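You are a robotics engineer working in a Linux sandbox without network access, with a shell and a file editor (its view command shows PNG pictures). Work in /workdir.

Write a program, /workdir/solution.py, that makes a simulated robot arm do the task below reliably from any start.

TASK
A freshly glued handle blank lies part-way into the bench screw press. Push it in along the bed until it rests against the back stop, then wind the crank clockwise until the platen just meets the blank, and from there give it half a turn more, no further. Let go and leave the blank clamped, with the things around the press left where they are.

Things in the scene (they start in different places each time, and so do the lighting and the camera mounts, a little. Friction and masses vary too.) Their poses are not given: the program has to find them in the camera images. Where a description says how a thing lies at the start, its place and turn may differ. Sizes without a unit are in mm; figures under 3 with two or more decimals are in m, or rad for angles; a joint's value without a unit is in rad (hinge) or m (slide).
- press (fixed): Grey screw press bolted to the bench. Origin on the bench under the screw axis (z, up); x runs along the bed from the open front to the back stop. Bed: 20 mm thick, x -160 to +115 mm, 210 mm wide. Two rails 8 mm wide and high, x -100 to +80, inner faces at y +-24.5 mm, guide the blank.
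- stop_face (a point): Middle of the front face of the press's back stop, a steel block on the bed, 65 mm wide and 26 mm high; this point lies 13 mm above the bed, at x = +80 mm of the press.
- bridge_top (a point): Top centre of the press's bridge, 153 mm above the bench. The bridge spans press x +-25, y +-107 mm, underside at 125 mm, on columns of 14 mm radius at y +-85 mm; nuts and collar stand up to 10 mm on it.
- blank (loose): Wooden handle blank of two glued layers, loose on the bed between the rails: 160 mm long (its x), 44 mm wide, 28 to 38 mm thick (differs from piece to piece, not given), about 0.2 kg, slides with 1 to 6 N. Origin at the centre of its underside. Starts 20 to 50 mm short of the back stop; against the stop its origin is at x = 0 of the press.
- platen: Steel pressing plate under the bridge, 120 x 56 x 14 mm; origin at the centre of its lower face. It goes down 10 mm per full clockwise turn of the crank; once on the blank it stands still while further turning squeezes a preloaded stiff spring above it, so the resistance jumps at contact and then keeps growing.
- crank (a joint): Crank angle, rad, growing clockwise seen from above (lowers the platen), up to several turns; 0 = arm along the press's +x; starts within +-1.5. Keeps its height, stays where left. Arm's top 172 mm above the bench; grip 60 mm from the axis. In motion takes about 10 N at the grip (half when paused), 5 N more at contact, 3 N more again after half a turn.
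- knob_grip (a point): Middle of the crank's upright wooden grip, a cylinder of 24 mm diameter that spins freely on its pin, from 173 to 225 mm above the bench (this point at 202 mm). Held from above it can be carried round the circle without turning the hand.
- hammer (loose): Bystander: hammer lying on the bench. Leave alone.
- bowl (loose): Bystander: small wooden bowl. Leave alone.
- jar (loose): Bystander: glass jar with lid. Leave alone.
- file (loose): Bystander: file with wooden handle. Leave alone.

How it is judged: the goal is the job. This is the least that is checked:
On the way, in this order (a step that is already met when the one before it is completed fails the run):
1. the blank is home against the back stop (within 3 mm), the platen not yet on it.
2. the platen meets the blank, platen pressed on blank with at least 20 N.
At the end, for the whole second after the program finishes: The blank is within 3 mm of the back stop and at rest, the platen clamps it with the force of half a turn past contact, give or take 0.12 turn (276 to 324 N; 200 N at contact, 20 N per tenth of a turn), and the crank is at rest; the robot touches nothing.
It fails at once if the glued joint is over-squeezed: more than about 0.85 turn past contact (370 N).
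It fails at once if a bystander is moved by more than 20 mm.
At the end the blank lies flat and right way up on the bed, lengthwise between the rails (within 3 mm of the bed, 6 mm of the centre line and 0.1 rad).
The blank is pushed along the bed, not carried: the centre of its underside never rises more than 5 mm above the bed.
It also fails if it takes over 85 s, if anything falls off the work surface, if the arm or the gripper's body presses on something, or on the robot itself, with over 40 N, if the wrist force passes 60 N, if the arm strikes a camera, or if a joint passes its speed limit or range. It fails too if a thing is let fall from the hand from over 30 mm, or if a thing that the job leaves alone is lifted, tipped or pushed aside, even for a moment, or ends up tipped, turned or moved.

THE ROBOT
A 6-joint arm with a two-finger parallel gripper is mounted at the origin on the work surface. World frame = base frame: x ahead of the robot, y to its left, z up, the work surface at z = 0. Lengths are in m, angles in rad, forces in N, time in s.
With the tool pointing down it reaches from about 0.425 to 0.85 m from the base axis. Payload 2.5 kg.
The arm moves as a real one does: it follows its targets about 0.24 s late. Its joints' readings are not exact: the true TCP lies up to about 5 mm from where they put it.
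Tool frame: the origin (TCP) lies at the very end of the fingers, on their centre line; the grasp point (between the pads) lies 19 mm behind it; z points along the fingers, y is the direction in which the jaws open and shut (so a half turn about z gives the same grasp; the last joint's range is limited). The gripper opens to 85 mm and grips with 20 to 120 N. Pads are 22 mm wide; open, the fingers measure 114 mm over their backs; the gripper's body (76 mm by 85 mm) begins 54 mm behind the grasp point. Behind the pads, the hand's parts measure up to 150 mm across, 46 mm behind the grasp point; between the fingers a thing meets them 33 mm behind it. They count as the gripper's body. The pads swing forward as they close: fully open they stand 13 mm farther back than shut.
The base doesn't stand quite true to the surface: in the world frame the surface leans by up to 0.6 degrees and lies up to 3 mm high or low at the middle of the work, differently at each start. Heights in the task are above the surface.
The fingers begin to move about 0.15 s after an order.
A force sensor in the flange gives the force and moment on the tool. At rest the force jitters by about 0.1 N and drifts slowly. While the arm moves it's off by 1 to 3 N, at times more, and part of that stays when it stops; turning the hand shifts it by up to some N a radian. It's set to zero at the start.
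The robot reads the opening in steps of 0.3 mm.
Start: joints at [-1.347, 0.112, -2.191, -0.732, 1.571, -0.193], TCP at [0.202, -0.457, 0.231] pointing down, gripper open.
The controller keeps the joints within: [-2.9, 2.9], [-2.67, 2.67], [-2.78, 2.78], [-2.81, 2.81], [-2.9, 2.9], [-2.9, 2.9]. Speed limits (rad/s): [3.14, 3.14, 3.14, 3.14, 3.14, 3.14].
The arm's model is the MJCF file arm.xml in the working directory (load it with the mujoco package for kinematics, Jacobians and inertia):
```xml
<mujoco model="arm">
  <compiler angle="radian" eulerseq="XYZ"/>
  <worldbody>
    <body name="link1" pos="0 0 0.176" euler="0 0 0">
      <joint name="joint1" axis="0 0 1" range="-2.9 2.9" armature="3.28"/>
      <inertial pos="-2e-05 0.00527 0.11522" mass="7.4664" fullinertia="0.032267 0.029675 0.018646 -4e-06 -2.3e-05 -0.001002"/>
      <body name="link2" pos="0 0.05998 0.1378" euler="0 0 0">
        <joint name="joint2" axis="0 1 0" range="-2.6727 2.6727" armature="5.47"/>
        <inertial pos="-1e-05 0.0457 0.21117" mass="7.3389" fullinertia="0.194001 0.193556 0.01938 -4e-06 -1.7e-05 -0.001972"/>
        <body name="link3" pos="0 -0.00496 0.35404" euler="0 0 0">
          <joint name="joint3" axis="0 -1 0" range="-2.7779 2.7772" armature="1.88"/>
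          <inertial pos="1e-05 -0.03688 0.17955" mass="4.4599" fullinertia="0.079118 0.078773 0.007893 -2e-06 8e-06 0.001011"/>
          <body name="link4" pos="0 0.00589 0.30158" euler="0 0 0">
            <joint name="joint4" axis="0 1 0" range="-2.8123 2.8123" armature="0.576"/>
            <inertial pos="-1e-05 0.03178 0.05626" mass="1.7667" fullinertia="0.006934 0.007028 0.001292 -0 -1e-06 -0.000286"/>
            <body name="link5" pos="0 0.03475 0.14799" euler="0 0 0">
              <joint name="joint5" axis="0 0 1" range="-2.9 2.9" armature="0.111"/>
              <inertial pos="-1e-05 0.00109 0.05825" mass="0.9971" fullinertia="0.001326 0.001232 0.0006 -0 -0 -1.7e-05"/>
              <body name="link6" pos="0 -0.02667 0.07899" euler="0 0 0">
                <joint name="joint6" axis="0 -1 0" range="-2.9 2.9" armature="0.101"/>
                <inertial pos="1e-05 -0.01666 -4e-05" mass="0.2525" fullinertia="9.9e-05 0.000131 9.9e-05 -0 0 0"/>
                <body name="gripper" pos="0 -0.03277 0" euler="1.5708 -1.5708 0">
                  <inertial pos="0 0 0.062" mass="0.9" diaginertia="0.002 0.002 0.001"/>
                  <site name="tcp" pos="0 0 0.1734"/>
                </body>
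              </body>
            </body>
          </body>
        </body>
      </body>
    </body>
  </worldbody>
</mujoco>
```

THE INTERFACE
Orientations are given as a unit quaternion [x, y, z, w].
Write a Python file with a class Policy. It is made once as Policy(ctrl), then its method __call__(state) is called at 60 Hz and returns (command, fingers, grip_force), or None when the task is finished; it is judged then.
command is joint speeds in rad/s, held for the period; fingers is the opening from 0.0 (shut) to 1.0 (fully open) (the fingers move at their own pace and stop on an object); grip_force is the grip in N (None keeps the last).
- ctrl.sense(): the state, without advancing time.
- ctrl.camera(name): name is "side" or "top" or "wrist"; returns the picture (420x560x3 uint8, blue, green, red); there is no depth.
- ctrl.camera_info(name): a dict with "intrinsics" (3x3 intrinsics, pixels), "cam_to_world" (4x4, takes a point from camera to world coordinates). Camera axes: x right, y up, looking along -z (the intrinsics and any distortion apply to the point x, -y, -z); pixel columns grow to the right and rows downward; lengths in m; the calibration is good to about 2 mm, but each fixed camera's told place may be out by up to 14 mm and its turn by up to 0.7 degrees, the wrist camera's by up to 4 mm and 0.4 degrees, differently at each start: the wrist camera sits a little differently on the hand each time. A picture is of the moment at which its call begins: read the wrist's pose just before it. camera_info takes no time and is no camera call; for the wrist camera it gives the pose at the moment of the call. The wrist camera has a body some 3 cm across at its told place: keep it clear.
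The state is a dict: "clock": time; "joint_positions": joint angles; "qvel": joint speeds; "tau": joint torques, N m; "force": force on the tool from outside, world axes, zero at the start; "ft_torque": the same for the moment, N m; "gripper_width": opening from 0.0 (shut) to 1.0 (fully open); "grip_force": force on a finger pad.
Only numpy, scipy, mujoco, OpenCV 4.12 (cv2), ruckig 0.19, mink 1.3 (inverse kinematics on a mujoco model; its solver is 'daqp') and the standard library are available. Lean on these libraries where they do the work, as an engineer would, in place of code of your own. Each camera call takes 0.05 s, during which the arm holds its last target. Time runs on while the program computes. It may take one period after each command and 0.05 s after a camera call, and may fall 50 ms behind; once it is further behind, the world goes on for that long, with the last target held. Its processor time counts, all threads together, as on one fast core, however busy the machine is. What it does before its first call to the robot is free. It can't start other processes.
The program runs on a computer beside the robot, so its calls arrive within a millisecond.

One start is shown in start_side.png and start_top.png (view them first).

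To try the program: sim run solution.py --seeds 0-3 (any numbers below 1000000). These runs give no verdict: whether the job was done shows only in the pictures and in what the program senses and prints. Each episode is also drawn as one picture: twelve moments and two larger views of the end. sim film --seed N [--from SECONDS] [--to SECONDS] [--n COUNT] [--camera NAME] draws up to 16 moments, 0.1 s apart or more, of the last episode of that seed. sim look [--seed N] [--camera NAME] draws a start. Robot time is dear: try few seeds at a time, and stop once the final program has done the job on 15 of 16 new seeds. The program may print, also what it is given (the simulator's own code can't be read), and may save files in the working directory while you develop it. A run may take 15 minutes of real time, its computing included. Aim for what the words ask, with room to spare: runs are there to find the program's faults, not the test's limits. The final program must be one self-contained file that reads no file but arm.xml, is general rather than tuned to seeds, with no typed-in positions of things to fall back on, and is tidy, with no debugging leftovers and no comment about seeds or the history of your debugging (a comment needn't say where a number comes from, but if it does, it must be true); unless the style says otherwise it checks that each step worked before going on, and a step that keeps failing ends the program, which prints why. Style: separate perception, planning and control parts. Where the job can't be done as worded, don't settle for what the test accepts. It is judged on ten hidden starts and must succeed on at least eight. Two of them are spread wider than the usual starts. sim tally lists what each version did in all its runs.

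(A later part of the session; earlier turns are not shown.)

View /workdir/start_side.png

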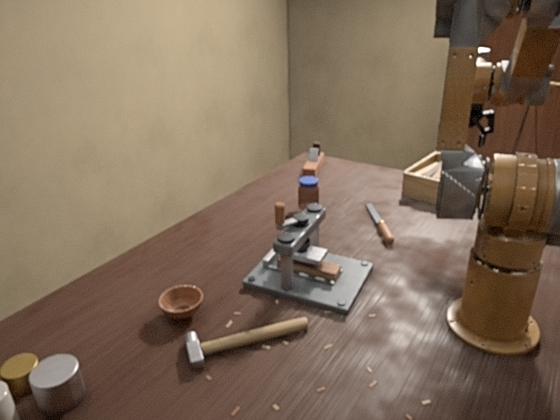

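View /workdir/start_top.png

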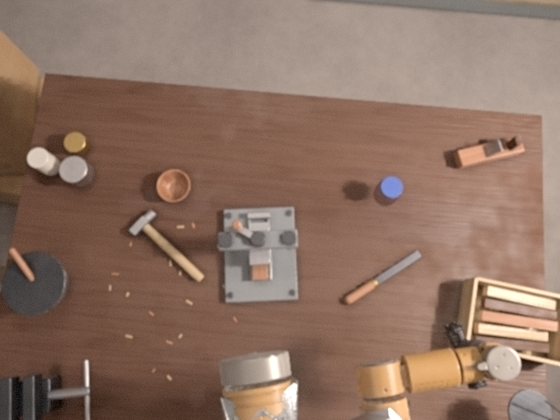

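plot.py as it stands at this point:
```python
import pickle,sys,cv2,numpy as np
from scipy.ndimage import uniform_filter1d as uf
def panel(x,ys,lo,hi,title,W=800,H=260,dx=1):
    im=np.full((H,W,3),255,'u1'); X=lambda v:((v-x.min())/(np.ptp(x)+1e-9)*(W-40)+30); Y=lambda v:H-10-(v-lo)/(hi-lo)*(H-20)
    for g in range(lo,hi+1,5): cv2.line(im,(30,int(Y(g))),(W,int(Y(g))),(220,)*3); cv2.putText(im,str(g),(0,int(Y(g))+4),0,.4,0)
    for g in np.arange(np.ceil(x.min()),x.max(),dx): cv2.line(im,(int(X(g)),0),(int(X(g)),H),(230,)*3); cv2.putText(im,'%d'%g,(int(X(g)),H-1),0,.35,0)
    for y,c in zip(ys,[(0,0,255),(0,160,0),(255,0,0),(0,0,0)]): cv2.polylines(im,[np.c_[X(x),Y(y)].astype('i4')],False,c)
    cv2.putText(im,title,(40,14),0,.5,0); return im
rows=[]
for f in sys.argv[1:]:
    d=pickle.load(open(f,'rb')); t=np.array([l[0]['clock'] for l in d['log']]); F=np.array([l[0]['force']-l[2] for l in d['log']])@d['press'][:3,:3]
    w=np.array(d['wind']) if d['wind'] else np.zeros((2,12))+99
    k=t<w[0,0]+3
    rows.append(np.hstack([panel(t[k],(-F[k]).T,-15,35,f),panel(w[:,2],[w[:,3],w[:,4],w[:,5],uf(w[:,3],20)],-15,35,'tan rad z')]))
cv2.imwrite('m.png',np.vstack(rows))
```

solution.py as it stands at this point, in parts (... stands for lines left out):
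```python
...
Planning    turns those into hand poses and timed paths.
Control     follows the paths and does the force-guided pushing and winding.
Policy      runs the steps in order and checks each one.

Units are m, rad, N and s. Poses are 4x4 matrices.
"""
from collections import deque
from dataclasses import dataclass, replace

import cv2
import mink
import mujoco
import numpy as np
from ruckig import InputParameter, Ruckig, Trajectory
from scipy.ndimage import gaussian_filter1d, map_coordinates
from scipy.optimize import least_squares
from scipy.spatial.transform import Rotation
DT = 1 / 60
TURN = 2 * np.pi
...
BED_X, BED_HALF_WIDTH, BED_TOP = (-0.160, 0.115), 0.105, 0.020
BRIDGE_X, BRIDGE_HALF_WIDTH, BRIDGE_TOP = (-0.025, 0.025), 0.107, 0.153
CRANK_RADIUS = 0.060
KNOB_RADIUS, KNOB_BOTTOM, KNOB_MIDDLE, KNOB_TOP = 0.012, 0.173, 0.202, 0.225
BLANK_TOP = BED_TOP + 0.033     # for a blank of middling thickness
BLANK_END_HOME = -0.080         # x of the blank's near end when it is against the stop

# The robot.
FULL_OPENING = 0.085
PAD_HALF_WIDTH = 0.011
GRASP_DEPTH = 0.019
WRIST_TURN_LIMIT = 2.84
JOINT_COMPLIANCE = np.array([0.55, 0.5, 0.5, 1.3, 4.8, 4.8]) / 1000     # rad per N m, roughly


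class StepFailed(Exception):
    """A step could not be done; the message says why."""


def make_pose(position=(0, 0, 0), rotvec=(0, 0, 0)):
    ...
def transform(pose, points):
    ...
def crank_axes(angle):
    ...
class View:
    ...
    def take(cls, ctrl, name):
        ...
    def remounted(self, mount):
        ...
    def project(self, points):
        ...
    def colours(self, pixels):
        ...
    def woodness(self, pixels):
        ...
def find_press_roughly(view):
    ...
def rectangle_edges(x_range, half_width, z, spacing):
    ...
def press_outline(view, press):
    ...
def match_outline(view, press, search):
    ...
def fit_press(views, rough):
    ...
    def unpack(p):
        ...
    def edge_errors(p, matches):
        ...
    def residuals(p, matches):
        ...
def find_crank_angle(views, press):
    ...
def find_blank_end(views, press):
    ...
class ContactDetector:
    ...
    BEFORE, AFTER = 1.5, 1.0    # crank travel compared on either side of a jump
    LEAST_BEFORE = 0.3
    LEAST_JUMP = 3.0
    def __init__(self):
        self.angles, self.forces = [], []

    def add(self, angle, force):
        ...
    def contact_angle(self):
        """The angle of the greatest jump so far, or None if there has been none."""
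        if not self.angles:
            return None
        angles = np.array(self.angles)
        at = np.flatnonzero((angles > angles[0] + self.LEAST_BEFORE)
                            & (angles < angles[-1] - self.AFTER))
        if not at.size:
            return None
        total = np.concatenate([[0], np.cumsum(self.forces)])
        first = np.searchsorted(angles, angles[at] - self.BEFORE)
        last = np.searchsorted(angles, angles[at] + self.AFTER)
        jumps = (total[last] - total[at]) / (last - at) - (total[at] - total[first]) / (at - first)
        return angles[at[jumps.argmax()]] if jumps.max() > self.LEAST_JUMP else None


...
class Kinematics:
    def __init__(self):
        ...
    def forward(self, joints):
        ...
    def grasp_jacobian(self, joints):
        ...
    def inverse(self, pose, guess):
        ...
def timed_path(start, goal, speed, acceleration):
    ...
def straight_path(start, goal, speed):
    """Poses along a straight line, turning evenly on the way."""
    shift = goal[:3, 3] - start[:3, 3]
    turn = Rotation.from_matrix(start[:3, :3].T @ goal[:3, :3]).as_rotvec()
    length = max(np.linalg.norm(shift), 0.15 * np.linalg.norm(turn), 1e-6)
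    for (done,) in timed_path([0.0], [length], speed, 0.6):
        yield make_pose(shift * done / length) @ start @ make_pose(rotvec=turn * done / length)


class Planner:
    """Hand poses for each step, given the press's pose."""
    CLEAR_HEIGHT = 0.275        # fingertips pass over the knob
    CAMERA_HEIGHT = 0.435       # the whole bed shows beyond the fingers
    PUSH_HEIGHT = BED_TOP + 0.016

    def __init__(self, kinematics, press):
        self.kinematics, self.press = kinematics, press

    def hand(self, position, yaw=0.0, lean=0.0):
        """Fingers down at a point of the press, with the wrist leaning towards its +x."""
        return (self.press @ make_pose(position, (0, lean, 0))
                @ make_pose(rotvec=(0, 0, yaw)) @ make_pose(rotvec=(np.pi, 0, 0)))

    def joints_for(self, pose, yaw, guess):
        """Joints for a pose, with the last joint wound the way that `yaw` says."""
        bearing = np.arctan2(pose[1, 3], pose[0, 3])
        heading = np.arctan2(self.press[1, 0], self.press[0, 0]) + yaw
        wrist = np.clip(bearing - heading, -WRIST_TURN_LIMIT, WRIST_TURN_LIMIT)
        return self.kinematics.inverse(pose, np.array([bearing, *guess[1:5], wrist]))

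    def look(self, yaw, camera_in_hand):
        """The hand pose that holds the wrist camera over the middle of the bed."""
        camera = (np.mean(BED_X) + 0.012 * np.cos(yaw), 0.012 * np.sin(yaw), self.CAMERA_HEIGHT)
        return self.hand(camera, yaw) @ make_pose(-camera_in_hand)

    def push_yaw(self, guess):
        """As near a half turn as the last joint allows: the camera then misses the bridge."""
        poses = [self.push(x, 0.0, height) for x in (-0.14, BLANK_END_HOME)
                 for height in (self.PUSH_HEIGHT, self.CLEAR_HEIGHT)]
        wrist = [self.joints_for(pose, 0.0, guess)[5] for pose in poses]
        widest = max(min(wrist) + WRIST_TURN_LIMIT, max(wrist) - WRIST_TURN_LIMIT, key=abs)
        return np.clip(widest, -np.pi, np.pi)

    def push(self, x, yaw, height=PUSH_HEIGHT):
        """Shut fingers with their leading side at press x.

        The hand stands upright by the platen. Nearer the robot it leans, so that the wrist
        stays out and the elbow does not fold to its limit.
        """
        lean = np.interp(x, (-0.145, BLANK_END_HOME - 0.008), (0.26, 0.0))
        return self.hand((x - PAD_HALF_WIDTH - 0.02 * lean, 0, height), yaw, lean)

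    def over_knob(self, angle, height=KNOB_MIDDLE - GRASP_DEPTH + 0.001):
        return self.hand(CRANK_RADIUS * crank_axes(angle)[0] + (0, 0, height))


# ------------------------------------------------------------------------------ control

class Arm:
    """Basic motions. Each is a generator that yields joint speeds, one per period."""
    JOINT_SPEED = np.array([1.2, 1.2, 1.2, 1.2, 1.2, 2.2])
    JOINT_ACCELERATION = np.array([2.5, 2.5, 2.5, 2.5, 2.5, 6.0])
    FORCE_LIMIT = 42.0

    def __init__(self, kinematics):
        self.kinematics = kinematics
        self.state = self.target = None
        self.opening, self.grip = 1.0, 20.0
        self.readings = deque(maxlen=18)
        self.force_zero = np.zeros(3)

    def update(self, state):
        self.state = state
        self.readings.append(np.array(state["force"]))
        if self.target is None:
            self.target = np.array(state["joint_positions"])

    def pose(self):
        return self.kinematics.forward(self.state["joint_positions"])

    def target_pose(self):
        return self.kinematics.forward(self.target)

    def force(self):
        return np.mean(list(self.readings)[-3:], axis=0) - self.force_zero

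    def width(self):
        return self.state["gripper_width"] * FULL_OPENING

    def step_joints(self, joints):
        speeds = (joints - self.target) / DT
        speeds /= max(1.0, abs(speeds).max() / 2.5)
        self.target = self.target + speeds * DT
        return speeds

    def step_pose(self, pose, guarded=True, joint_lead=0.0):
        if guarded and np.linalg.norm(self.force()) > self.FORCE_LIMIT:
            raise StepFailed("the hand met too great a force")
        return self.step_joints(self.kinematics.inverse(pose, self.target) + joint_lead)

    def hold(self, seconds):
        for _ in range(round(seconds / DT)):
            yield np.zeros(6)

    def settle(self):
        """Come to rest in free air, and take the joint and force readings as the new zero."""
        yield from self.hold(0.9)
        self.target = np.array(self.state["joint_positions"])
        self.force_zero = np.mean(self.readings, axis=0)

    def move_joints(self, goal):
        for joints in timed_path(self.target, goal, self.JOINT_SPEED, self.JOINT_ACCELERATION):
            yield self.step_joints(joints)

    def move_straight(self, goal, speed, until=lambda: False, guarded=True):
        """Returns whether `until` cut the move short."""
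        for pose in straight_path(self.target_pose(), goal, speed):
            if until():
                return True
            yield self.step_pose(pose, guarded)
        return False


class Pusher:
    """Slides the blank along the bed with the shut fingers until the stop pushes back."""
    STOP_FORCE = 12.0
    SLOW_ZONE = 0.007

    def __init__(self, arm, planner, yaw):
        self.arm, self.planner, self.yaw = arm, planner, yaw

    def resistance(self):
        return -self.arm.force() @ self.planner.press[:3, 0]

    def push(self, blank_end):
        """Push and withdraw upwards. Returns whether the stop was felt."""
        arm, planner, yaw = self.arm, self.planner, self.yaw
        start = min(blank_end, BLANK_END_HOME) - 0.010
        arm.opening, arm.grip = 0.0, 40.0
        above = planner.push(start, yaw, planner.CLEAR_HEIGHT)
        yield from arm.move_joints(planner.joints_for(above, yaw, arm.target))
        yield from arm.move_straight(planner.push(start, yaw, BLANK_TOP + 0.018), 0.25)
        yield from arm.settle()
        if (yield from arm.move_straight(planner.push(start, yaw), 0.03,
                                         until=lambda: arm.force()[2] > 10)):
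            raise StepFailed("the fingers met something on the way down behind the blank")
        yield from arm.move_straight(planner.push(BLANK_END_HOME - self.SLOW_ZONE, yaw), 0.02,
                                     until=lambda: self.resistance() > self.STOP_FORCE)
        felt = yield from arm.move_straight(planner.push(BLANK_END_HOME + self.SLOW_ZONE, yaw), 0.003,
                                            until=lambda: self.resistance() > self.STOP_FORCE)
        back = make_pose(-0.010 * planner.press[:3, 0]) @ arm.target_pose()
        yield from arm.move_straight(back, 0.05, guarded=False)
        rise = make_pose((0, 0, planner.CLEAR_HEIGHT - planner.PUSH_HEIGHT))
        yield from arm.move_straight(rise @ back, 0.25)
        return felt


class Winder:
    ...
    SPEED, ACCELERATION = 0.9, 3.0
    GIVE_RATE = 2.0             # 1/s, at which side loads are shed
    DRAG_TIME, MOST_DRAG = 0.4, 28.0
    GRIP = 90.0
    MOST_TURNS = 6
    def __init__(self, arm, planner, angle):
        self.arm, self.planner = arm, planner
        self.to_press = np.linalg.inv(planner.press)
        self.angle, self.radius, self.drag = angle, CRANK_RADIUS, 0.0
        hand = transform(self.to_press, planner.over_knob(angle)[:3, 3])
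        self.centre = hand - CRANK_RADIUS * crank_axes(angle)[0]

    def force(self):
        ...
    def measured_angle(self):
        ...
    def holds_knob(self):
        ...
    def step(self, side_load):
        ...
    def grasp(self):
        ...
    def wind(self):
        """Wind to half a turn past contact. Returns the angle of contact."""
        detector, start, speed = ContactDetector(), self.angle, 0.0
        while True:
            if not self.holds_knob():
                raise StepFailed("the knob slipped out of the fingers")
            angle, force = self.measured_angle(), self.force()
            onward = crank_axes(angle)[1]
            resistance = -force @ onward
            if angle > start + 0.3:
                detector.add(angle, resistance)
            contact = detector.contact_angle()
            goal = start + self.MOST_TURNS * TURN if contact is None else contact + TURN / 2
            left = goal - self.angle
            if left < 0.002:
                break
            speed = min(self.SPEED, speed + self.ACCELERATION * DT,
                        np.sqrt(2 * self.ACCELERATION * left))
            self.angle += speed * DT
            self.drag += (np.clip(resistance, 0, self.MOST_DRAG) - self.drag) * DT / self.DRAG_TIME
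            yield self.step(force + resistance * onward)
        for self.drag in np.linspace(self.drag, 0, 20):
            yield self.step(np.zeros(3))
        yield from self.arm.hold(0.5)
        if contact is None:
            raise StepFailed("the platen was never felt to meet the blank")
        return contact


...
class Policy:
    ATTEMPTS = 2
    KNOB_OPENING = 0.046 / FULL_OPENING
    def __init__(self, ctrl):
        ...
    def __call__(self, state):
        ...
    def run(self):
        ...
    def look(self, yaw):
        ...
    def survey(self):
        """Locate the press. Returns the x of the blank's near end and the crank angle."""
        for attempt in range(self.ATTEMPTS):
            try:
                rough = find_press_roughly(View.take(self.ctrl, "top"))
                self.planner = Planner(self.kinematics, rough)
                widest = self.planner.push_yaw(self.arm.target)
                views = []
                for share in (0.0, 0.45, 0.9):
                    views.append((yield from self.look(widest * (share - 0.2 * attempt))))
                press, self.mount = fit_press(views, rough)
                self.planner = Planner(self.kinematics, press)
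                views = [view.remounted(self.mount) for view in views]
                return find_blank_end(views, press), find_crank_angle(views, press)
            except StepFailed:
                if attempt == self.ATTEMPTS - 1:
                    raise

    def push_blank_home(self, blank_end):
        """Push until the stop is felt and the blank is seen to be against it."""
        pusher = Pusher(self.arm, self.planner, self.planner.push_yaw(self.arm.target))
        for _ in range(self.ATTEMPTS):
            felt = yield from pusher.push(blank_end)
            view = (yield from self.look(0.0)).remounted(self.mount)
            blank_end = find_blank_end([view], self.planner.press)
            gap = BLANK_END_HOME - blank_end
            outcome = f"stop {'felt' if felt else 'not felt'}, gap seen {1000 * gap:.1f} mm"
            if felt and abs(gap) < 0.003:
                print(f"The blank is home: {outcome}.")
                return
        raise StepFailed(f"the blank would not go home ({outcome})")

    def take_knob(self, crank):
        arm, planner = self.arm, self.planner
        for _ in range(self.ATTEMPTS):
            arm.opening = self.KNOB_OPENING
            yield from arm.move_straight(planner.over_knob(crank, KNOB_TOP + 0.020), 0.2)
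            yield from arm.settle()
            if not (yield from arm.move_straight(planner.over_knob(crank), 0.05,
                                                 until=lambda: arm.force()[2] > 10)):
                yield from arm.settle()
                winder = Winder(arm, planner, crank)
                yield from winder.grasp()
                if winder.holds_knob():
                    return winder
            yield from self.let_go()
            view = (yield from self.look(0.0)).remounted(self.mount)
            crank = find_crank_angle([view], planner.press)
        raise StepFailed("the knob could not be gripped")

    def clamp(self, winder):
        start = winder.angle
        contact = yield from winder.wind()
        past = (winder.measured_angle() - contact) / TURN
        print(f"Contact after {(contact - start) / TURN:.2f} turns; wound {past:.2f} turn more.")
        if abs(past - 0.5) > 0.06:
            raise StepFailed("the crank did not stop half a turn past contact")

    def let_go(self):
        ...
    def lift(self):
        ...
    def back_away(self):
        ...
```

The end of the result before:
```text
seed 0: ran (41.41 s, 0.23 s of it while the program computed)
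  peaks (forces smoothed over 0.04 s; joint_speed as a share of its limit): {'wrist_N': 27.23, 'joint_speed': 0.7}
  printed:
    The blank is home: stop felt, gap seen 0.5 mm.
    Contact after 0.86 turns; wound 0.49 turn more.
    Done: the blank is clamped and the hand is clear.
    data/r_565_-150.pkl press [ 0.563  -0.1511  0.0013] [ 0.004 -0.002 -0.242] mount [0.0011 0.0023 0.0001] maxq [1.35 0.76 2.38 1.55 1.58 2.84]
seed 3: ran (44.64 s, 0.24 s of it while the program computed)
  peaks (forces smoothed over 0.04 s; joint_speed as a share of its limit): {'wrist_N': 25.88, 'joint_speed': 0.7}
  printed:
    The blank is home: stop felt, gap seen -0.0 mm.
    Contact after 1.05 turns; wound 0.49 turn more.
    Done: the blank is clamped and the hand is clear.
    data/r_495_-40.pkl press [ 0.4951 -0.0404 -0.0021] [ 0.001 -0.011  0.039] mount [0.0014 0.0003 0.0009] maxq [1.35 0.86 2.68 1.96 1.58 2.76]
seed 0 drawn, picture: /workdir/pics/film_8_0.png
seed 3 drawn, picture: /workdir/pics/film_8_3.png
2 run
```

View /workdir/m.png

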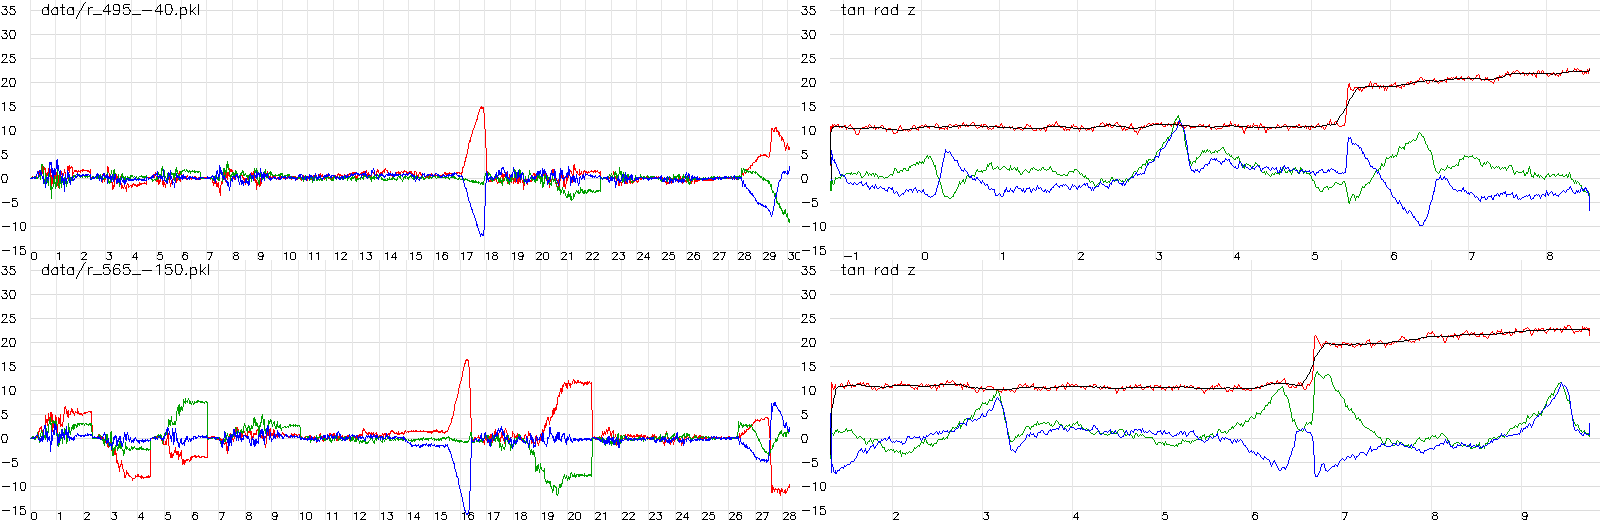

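```bash
cd /workdir; cat > ed2.py <<'E'
s=open('solution.py').read()
def rep(a,b):
    global s
    assert s.count(a)==1,a
    s=s.replace(a,b)
def between(a,b,new):
    global s
    i=s.index(a);j=s.index(b,i);s=s[:i]+new+s[j:]
rep("WRIST_TURN_LIMIT = 2.84\n","WRIST_TURN_LIMIT = 2.84\nELBOW_FOLD_LIMIT = 2.69\n")
between("    def push_yaw(","    def over_knob(",'''    def push_yaw(self, guess):
        """As near a half turn as the last joint allows: the camera then misses the bridge."""
        wrist = [self.joints_for(self.push(x, 0.0, 0.0, self.CLEAR_HEIGHT), 0.0, guess)[5]
                 for x in (BLANK_END_HOME - 0.060, BLANK_END_HOME)]
        widest = max(min(wrist) + WRIST_TURN_LIMIT, max(wrist) - WRIST_TURN_LIMIT, key=abs)
        return np.clip(widest, -np.pi, np.pi)

    def push_extra_lean(self, start, guess):
        """The least extra lean that spares the elbow, up to what the bridge leaves room for."""
        for extra in np.linspace(0.0, 0.15, 7):
            poses = [self.push(x, 0.0, extra, height) for x in (start, BLANK_END_HOME - 0.008)
                     for height in np.linspace(self.PUSH_HEIGHT, 0.11, 3)]
            try:
                if all(abs(self.joints_for(pose, 0.0, guess)[2]) < ELBOW_FOLD_LIMIT for pose in poses):
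                    break
            except StepFailed:
                continue
        return extra

    def push(self, x, yaw, extra_lean, height=PUSH_HEIGHT):
        """Shut fingers with their leading side at press x.

        The hand is most upright by the platen. Nearer the robot it leans, so that the wrist
        stays out and the elbow does not fold to its limit.
        """
        lean = extra_lean + np.interp(x - BLANK_END_HOME, (-0.065, -0.008), (0.26, 0.0))
        return self.hand((x - PAD_HALF_WIDTH - 0.02 * lean, 0, height), yaw, lean)

''')
between("    def __init__(self, arm, planner, yaw):","        back = make_pose(",'''    def __init__(self, arm, planner):
        self.arm, self.planner = arm, planner

    def feels_stop(self):
        return -self.arm.force() @ self.planner.press[:3, 0] > self.STOP_FORCE

    def push(self, blank_end):
        """Push and withdraw upwards. Returns whether the stop was felt."""
        arm, planner = self.arm, self.planner
        start = min(blank_end, BLANK_END_HOME) - 0.010
        yaw = planner.push_yaw(arm.target)
        at = partial(planner.push, yaw=yaw, extra_lean=planner.push_extra_lean(start, arm.target))
        arm.opening, arm.grip = 0.0, 40.0
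        above = at(start, height=planner.CLEAR_HEIGHT)
        yield from arm.move_joints(planner.joints_for(above, yaw, arm.target))
        yield from arm.move_straight(at(start, height=BLANK_TOP + 0.018), 0.25)
        yield from arm.settle()
        if (yield from arm.move_straight(at(start), 0.03, until=arm.feels_below)):
            raise StepFailed("the fingers met something on the way down behind the blank")
        yield from arm.move_straight(at(BLANK_END_HOME - self.SLOW_ZONE), 0.02, until=self.feels_stop)
        felt = yield from arm.move_straight(at(BLANK_END_HOME + self.OVERTRAVEL), 0.003,
                                            until=self.feels_stop)
''')
rep("    SLOW_ZONE = 0.007\n","    SLOW_ZONE, OVERTRAVEL = 0.007, 0.010\n")
rep('''    def width(self):''','''    def feels_below(self):
        return self.force()[2] > 10

    def width(self):''')
rep('''planner.over_knob(crank), 0.05,
                                                 until=lambda: arm.force()[2] > 10)):''','''planner.over_knob(crank), 0.05, until=arm.feels_below)):''')
rep('''        for attempt in range(self.ATTEMPTS):
            try:
                rough = find_press_roughly(View.take(self.ctrl, "top"))
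                self.planner = Planner(self.kinematics, rough)
                widest = self.planner.push_yaw(self.arm.target)
''','''        rough = find_press_roughly(View.take(self.ctrl, "top"))
        self.planner = Planner(self.kinematics, rough)
        widest = self.planner.push_yaw(self.arm.target)
        for attempt in range(self.ATTEMPTS):
            try:
''')
rep("Pusher(self.arm, self.planner, self.planner.push_yaw(self.arm.target))","Pusher(self.arm, self.planner)")
rep('''        self.angles, self.forces = [], []
''','''        self.angles, self.forces = [], []
        self.jump = 0.0
''')
rep('''        return angles[at[jumps.argmax()]] if jumps.max() > self.LEAST_JUMP else None''','''        self.jump = jumps.max()
        return angles[at[jumps.argmax()]] if self.jump > self.LEAST_JUMP else None''')
rep('''        self.to_press = np.linalg.inv(planner.press)
''','''        self.detector = ContactDetector()
        self.to_press = np.linalg.inv(planner.press)
''')
rep("detector, start, speed = ContactDetector(),","detector, start, speed = self.detector,")
rep('''        print(f"Contact after {(contact - start) / TURN:.2f} turns; wound {past:.2f} turn more.")''','''        print(f"The platen met the blank after {(contact - start) / TURN:.2f} turns "
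              f"(resistance up {winder.detector.jump:.1f} N); wound {past:.2f} turn more.")''')
rep("from dataclasses import dataclass, replace\n","from dataclasses import dataclass, replace\nfrom functools import partial\n")
open('solution.py','w').write(s)
E
grep -q ELBOW_FOLD solution.py || python ed2.py
cat > t2.py <<'E'
from solution import *
k=Kinematics();q0=np.array([-1.347,.112,-2.191,-.732,1.571,-.193])
for x,y,a in [(.43,0,0),(.445,0,0),(.46,0,-.2),(.46,0,.45),(.46,.05,-.45),(.48,0,.3),(.45,-.2,.5),(.45,.2,-.5),(.7,.2,0),(.55,0,-.17)]:
  for e in (-.10,-.135):
    P=Planner(k,make_pose((x,y,0),(0,0,a))); A=Arm(k)
    try:
        w=P.push_yaw(q0);q=q0
        for sh in (0,.45,.9): q=P.joints_for(P.look(sh*w,np.array([.065,-.022,-.1435])),sh*w,q)
        st=lambda q:dict(force=np.zeros(3),joint_positions=q);A.update(st(q));Q=[];V=[]
        for v in Pusher(A,P).push(e): A.update(st(A.target));Q.append(A.target);V.append(v)
        print(x,y,a,e,P.push_extra_lean(e-.01,q).round(3),abs(np.array(Q)).max(0).round(2),abs(np.array(V)).max(0).round(1))
    except StepFailed as f: print(x,y,a,e,f)
E
python t2.py
```

```text
0.43 0 0 -0.1 the arm cannot reach [0.304 0.    0.084]
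0.43 0 0 -0.135 the arm cannot reach [0.266 0.    0.275]
0.445 0 0 -0.1 the arm cannot reach [0.358 0.    0.036]
0.445 0 0 -0.135 the arm cannot reach [0.281 0.    0.275]
0.46 0 -0.2 -0.1 0.15 [0.21 0.64 2.68 1.6  1.57 2.84] [0.1 1.4 0.6 1.6 0.  0.2]
0.46 0 -0.2 -0.135 0.15 [0.21 0.64 2.68 1.6  1.57 2.84] [0.1 1.4 0.6 1.6 0.  0.2]
0.46 0 0.45 -0.1 0.125 [0.33 0.72 2.68 1.73 1.57 2.4 ] [0.4 1.4 0.6 1.6 0.3 0.2]
0.46 0 0.45 -0.135 0.125 [0.33 0.72 2.67 1.73 1.57 2.4 ] [0.3 1.4 0.6 1.6 0.4 0.2]
0.46 0.05 -0.45 -0.1 0.075 [0.12 0.75 2.68 1.78 1.64 2.74] [0.1 1.5 0.6 1.7 0.1 0.3]
0.46 0.05 -0.45 -0.135 0.075 [0.12 0.75 2.68 1.78 1.71 2.74] [0.1 1.5 0.6 1.7 0.2 0.3]
0.48 0 0.3 -0.1 0.05 [0.31 0.78 2.68 1.83 1.57 2.56] [0.3 1.5 0.6 1.6 0.1 0.2]
0.48 0 0.3 -0.135 0.05 [0.31 0.78 2.67 1.83 1.57 2.56] [0.3 1.5 0.6 1.6 0.2 0.1]
0.45 -0.2 0.5 -0.1 0.0 [0.82 0.77 2.54 1.72 1.57 1.86] [0.7 1.2 0.5 1.3 0.1 0.1]
0.45 -0.2 0.5 -0.135 0.0 [0.82 0.77 2.54 1.72 1.57 1.86] [0.7 1.2 0.5 1.3 0.5 0.1]
0.45 0.2 -0.5 -0.1 0.0 [0.38 0.77 2.54 1.72 1.65 2.29] [0.4 1.2 0.5 1.3 0.1 0.2]
0.45 0.2 -0.5 -0.135 0.0 [0.38 0.77 2.53 1.72 1.77 2.29] [0.4 1.2 0.5 1.3 0.4 0.2]
0.7 0.2 0 -0.1 0.0 [0.17 0.89 1.84 1.13 1.59 2.84] [0.  0.6 1.  0.8 0.  0.3]
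0.7 0.2 0 -0.135 0.0 [0.17 0.89 1.83 1.13 1.61 2.84] [0.  0.6 0.9 0.8 0.  0.3]
0.55 0 -0.17 -0.1 0.0 [0.18 0.77 2.49 1.67 1.57 2.84] [0.1 1.1 0.7 1.3 0.  0.3]
0.55 0 -0.17 -0.135 0.0 [0.18 0.77 2.48 1.67 1.57 2.84] [0.1 1.1 0.5 1.2 0.  0.2]
```

```bash
cd /workdir; mkdir -p old; mv data/r_* old/; cat solution.py devtail.py > dev.py; sim run dev.py --seeds 1,2,4,5; python plot.py data/r_*
cat > ov.py <<'E'
import solution as S
from solution import *
import pickle,glob,sys
rows=[]
def tr(fr,ev,arg):
    if ev=='return':
        l=fr.f_locals;n=fr.f_code.co_name
        if n=='fit_press': print(' agree',l['agree'].sum(),l['agree'].mean().round(2),end='')
        if n=='find_press_roughly': print(' rough %.2f'%l['score'],end='')
        if n=='find_crank_angle': print(' | a %.2f w %.2f r %.2f'%(arg,l['wood'][l['best']],l['rim'][l['best']]),end='')
        if n=='find_blank_end': print(' | e %.4f s %.0f'%(arg,l['slope'].max()),end='')
for f in sorted(glob.glob('data/r_*')+glob.glob('old/r_*')):
    d=pickle.load(open(f,'rb'));V=[View(v[1].astype('f4'),v[2],v[3]) for v in d['views']]
    sys.setprofile(tr);r=find_press_roughly(V[0]);p,m=fit_press(V[1:4],r);W=[v.remounted(m) for v in V[1:]]
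    a=find_crank_angle(W[:3],p);find_crank_angle(W[3:4],p);e=find_blank_end(W[:3],p);e2=find_blank_end(W[3:4],p);sys.setprofile(None)
    rng=np.random.default_rng(0);er=[]
    for i in range(8):
        try: er.append(np.linalg.norm(fit_press(V[1:4],make_pose((.035*np.cos(i*.8),.035*np.sin(i*.8),0))@make_pose(p[:3,3]-r[:3,3]-[0,0,p[2,3]])@r@make_pose(rotvec=(0,0,rng.uniform(-.08,.08))))[0][:3,3]-p[:3,3])*1e3)
        except StepFailed: er.append(99)
    print('\n',f,'rough err',((r-p)[:2,3]*1e3).round(),np.round(er,1))
    ims=[]
    for i,v in enumerate(W[:4]):
        im=cv2.resize(v.image.astype('u1'),None,fx=1.4,fy=1.4);t=np.linspace(0,TURN,16)
        P=np.vstack([press_outline(v,p)[0],.06*crank_axes(a)[0]+np.c_[.012*np.cos(t),.012*np.sin(t),t*0+.225],[(e2 if i==3 else e,y,BLANK_TOP) for y in np.linspace(-.02,.02,7)]])
        for u in (v.project(transform(p,P))+.5)*1.4: cv2.circle(im,tuple(u.astype(int)),1,(0,255,0),-1)
        ims.append(im[:400,190:590])
    rows.append(np.hstack(ims))
cv2.imwrite('o.png',np.vstack(rows[:4]))
E
python ov.py
```

View /workdir/m.png

View /workdir/o.png

```text
seed 1: ran (45.61 s, 0.26 s of it while the program computed)
  peaks (forces smoothed over 0.04 s; joint_speed as a share of its limit): {'wrist_N': 25.49, 'joint_speed': 0.7}
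  printed:
    The blank is home: stop felt, gap seen -1.0 mm.
    The platen met the blank after 1.28 turns (resistance up 8.6 N); wound 0.49 turn more.
    Done: the blank is clamped and the hand is clear.
    data/r_590_20.pkl press [ 0.5885  0.0218 -0.0008] [0.003 0.002 0.224] mount [0.0041 0.0008 0.0005] maxq [1.35 0.76 2.35 1.52 1.58 2.73]
seed 2: ran (44.58 s, 0.26 s of it while the program computed)
  peaks (forces smoothed over 0.04 s; joint_speed as a share of its limit): {'wrist_N': 23.77, 'joint_speed': 0.7}
  printed:
    The blank is home: stop felt, gap seen -0.0 mm.
    The platen met the blank after 1.25 turns (resistance up 8.6 N); wound 0.49 turn more.
    Done: the blank is clamped and the hand is clear.
    data/r_610_-80.pkl press [ 0.6077 -0.0786 -0.0018] [ 0.004 -0.002 -0.21 ] mount [0.0011 0.0029 0.0015] maxq [1.35 0.78 2.28 1.47 1.58 2.84]
seed 4: ran (41.18 s, 0.25 s of it while the program computed)
  peaks (forces smoothed over 0.04 s; joint_speed as a share of its limit): {'wrist_N': 23.92, 'joint_speed': 0.7}
  printed:
    The blank is home: stop felt, gap seen 1.5 mm.
    The platen met the blank after 0.71 turns (resistance up 8.5 N); wound 0.49 turn more.
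    Done: the blank is clamped and the hand is clear.
    data/r_550_105.pkl press [ 0.5492  0.1031 -0.0015] [-0.003  0.004 -0.209] mount [ 0.0019 -0.0002  0.0006] maxq [1.35 0.76 2.43 1.6  1.61 2.84]
seed 5: ran (45.67 s, 0.27 s of it while the program computed)
  peaks (forces smoothed over 0.04 s; joint_speed as a share of its limit): {'wrist_N': 23.76, 'joint_speed': 0.7}
  printed:
    The blank is home: stop felt, gap seen -1.0 mm.
    The platen met the blank after 1.32 turns (resistance up 8.7 N); wound 0.49 turn more.
    Done: the blank is clamped and the hand is clear.
    data/r_585_5.pkl press [ 0.5826  0.0055 -0.0023] [ 0.004 -0.001 -0.114] mount [ 0.0003 -0.0025  0.0003] maxq [1.35 0.77 2.38 1.57 1.59 2.84]
seed 1 drawn, picture: /workdir/pics/film_12_1.png
seed 2 drawn, picture: /workdir/pics/film_12_2.png
seed 4 drawn, picture: /workdir/pics/film_12_4.png
seed 5 drawn, picture: /workdir/pics/film_12_5.png
4 run
 rough 0.66 agree 459 0.91 | a 0.15 w 0.85 r 0.65 | a 0.14 w 0.83 r 0.59 | e -0.1130 s 129 | e -0.0815 s 117
 data/r_550_105.pkl rough err [-13.   4.] [0. 0. 0. 0. 0. 0. 0. 0.]
 rough 0.63 agree 450 0.91 | a 1.51 w 0.80 r 0.83 | a 1.50 w 0.83 r 0.79 | e -0.1275 s 104 | e -0.0790 s 106
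 data/r_585_5.pkl rough err [-4.  2.] [0. 0. 0. 0. 0. 0. 0. 0.]
 rough 0.56 agree 458 0.93 | a -1.41 w 0.88 r 0.73 | a -1.44 w 0.88 r 0.72 | e -0.1195 s 111 | e -0.0790 s 118
 data/r_590_20.pkl rough err [-16.  23.] [0. 0. 0. 0. 0. 0. 0. 0.]
 rough 0.69 agree 462 0.95 | a 0.48 w 0.94 r 0.74 | a 0.48 w 0.95 r 0.72 | e -0.1115 s 144 | e -0.0800 s 141
 data/r_610_-80.pkl rough err [12.  6.] [0. 0. 0. 0. 0. 0. 0. 0.]
 rough 0.63 agree 461 0.91 | a -1.16 w 0.89 r 0.54 | a -1.17 w 0.87 r 0.57 | e -0.1280 s 124 | e -0.0800 s 119
 old/r_495_-40.pkl rough err [-1. -8.] [0. 0. 0. 0. 0. 0. 0. 0.]
 rough 0.66 agree 432 0.89 | a 1.31 w 0.98 r 0.73 | a 1.32 w 0.97 r 0.73 | e -0.1070 s 144 | e -0.0805 s 151
 old/r_565_-150.pkl rough err [3. 6.] [0. 0. 0. 0. 0. 0. 0. 0.]
```

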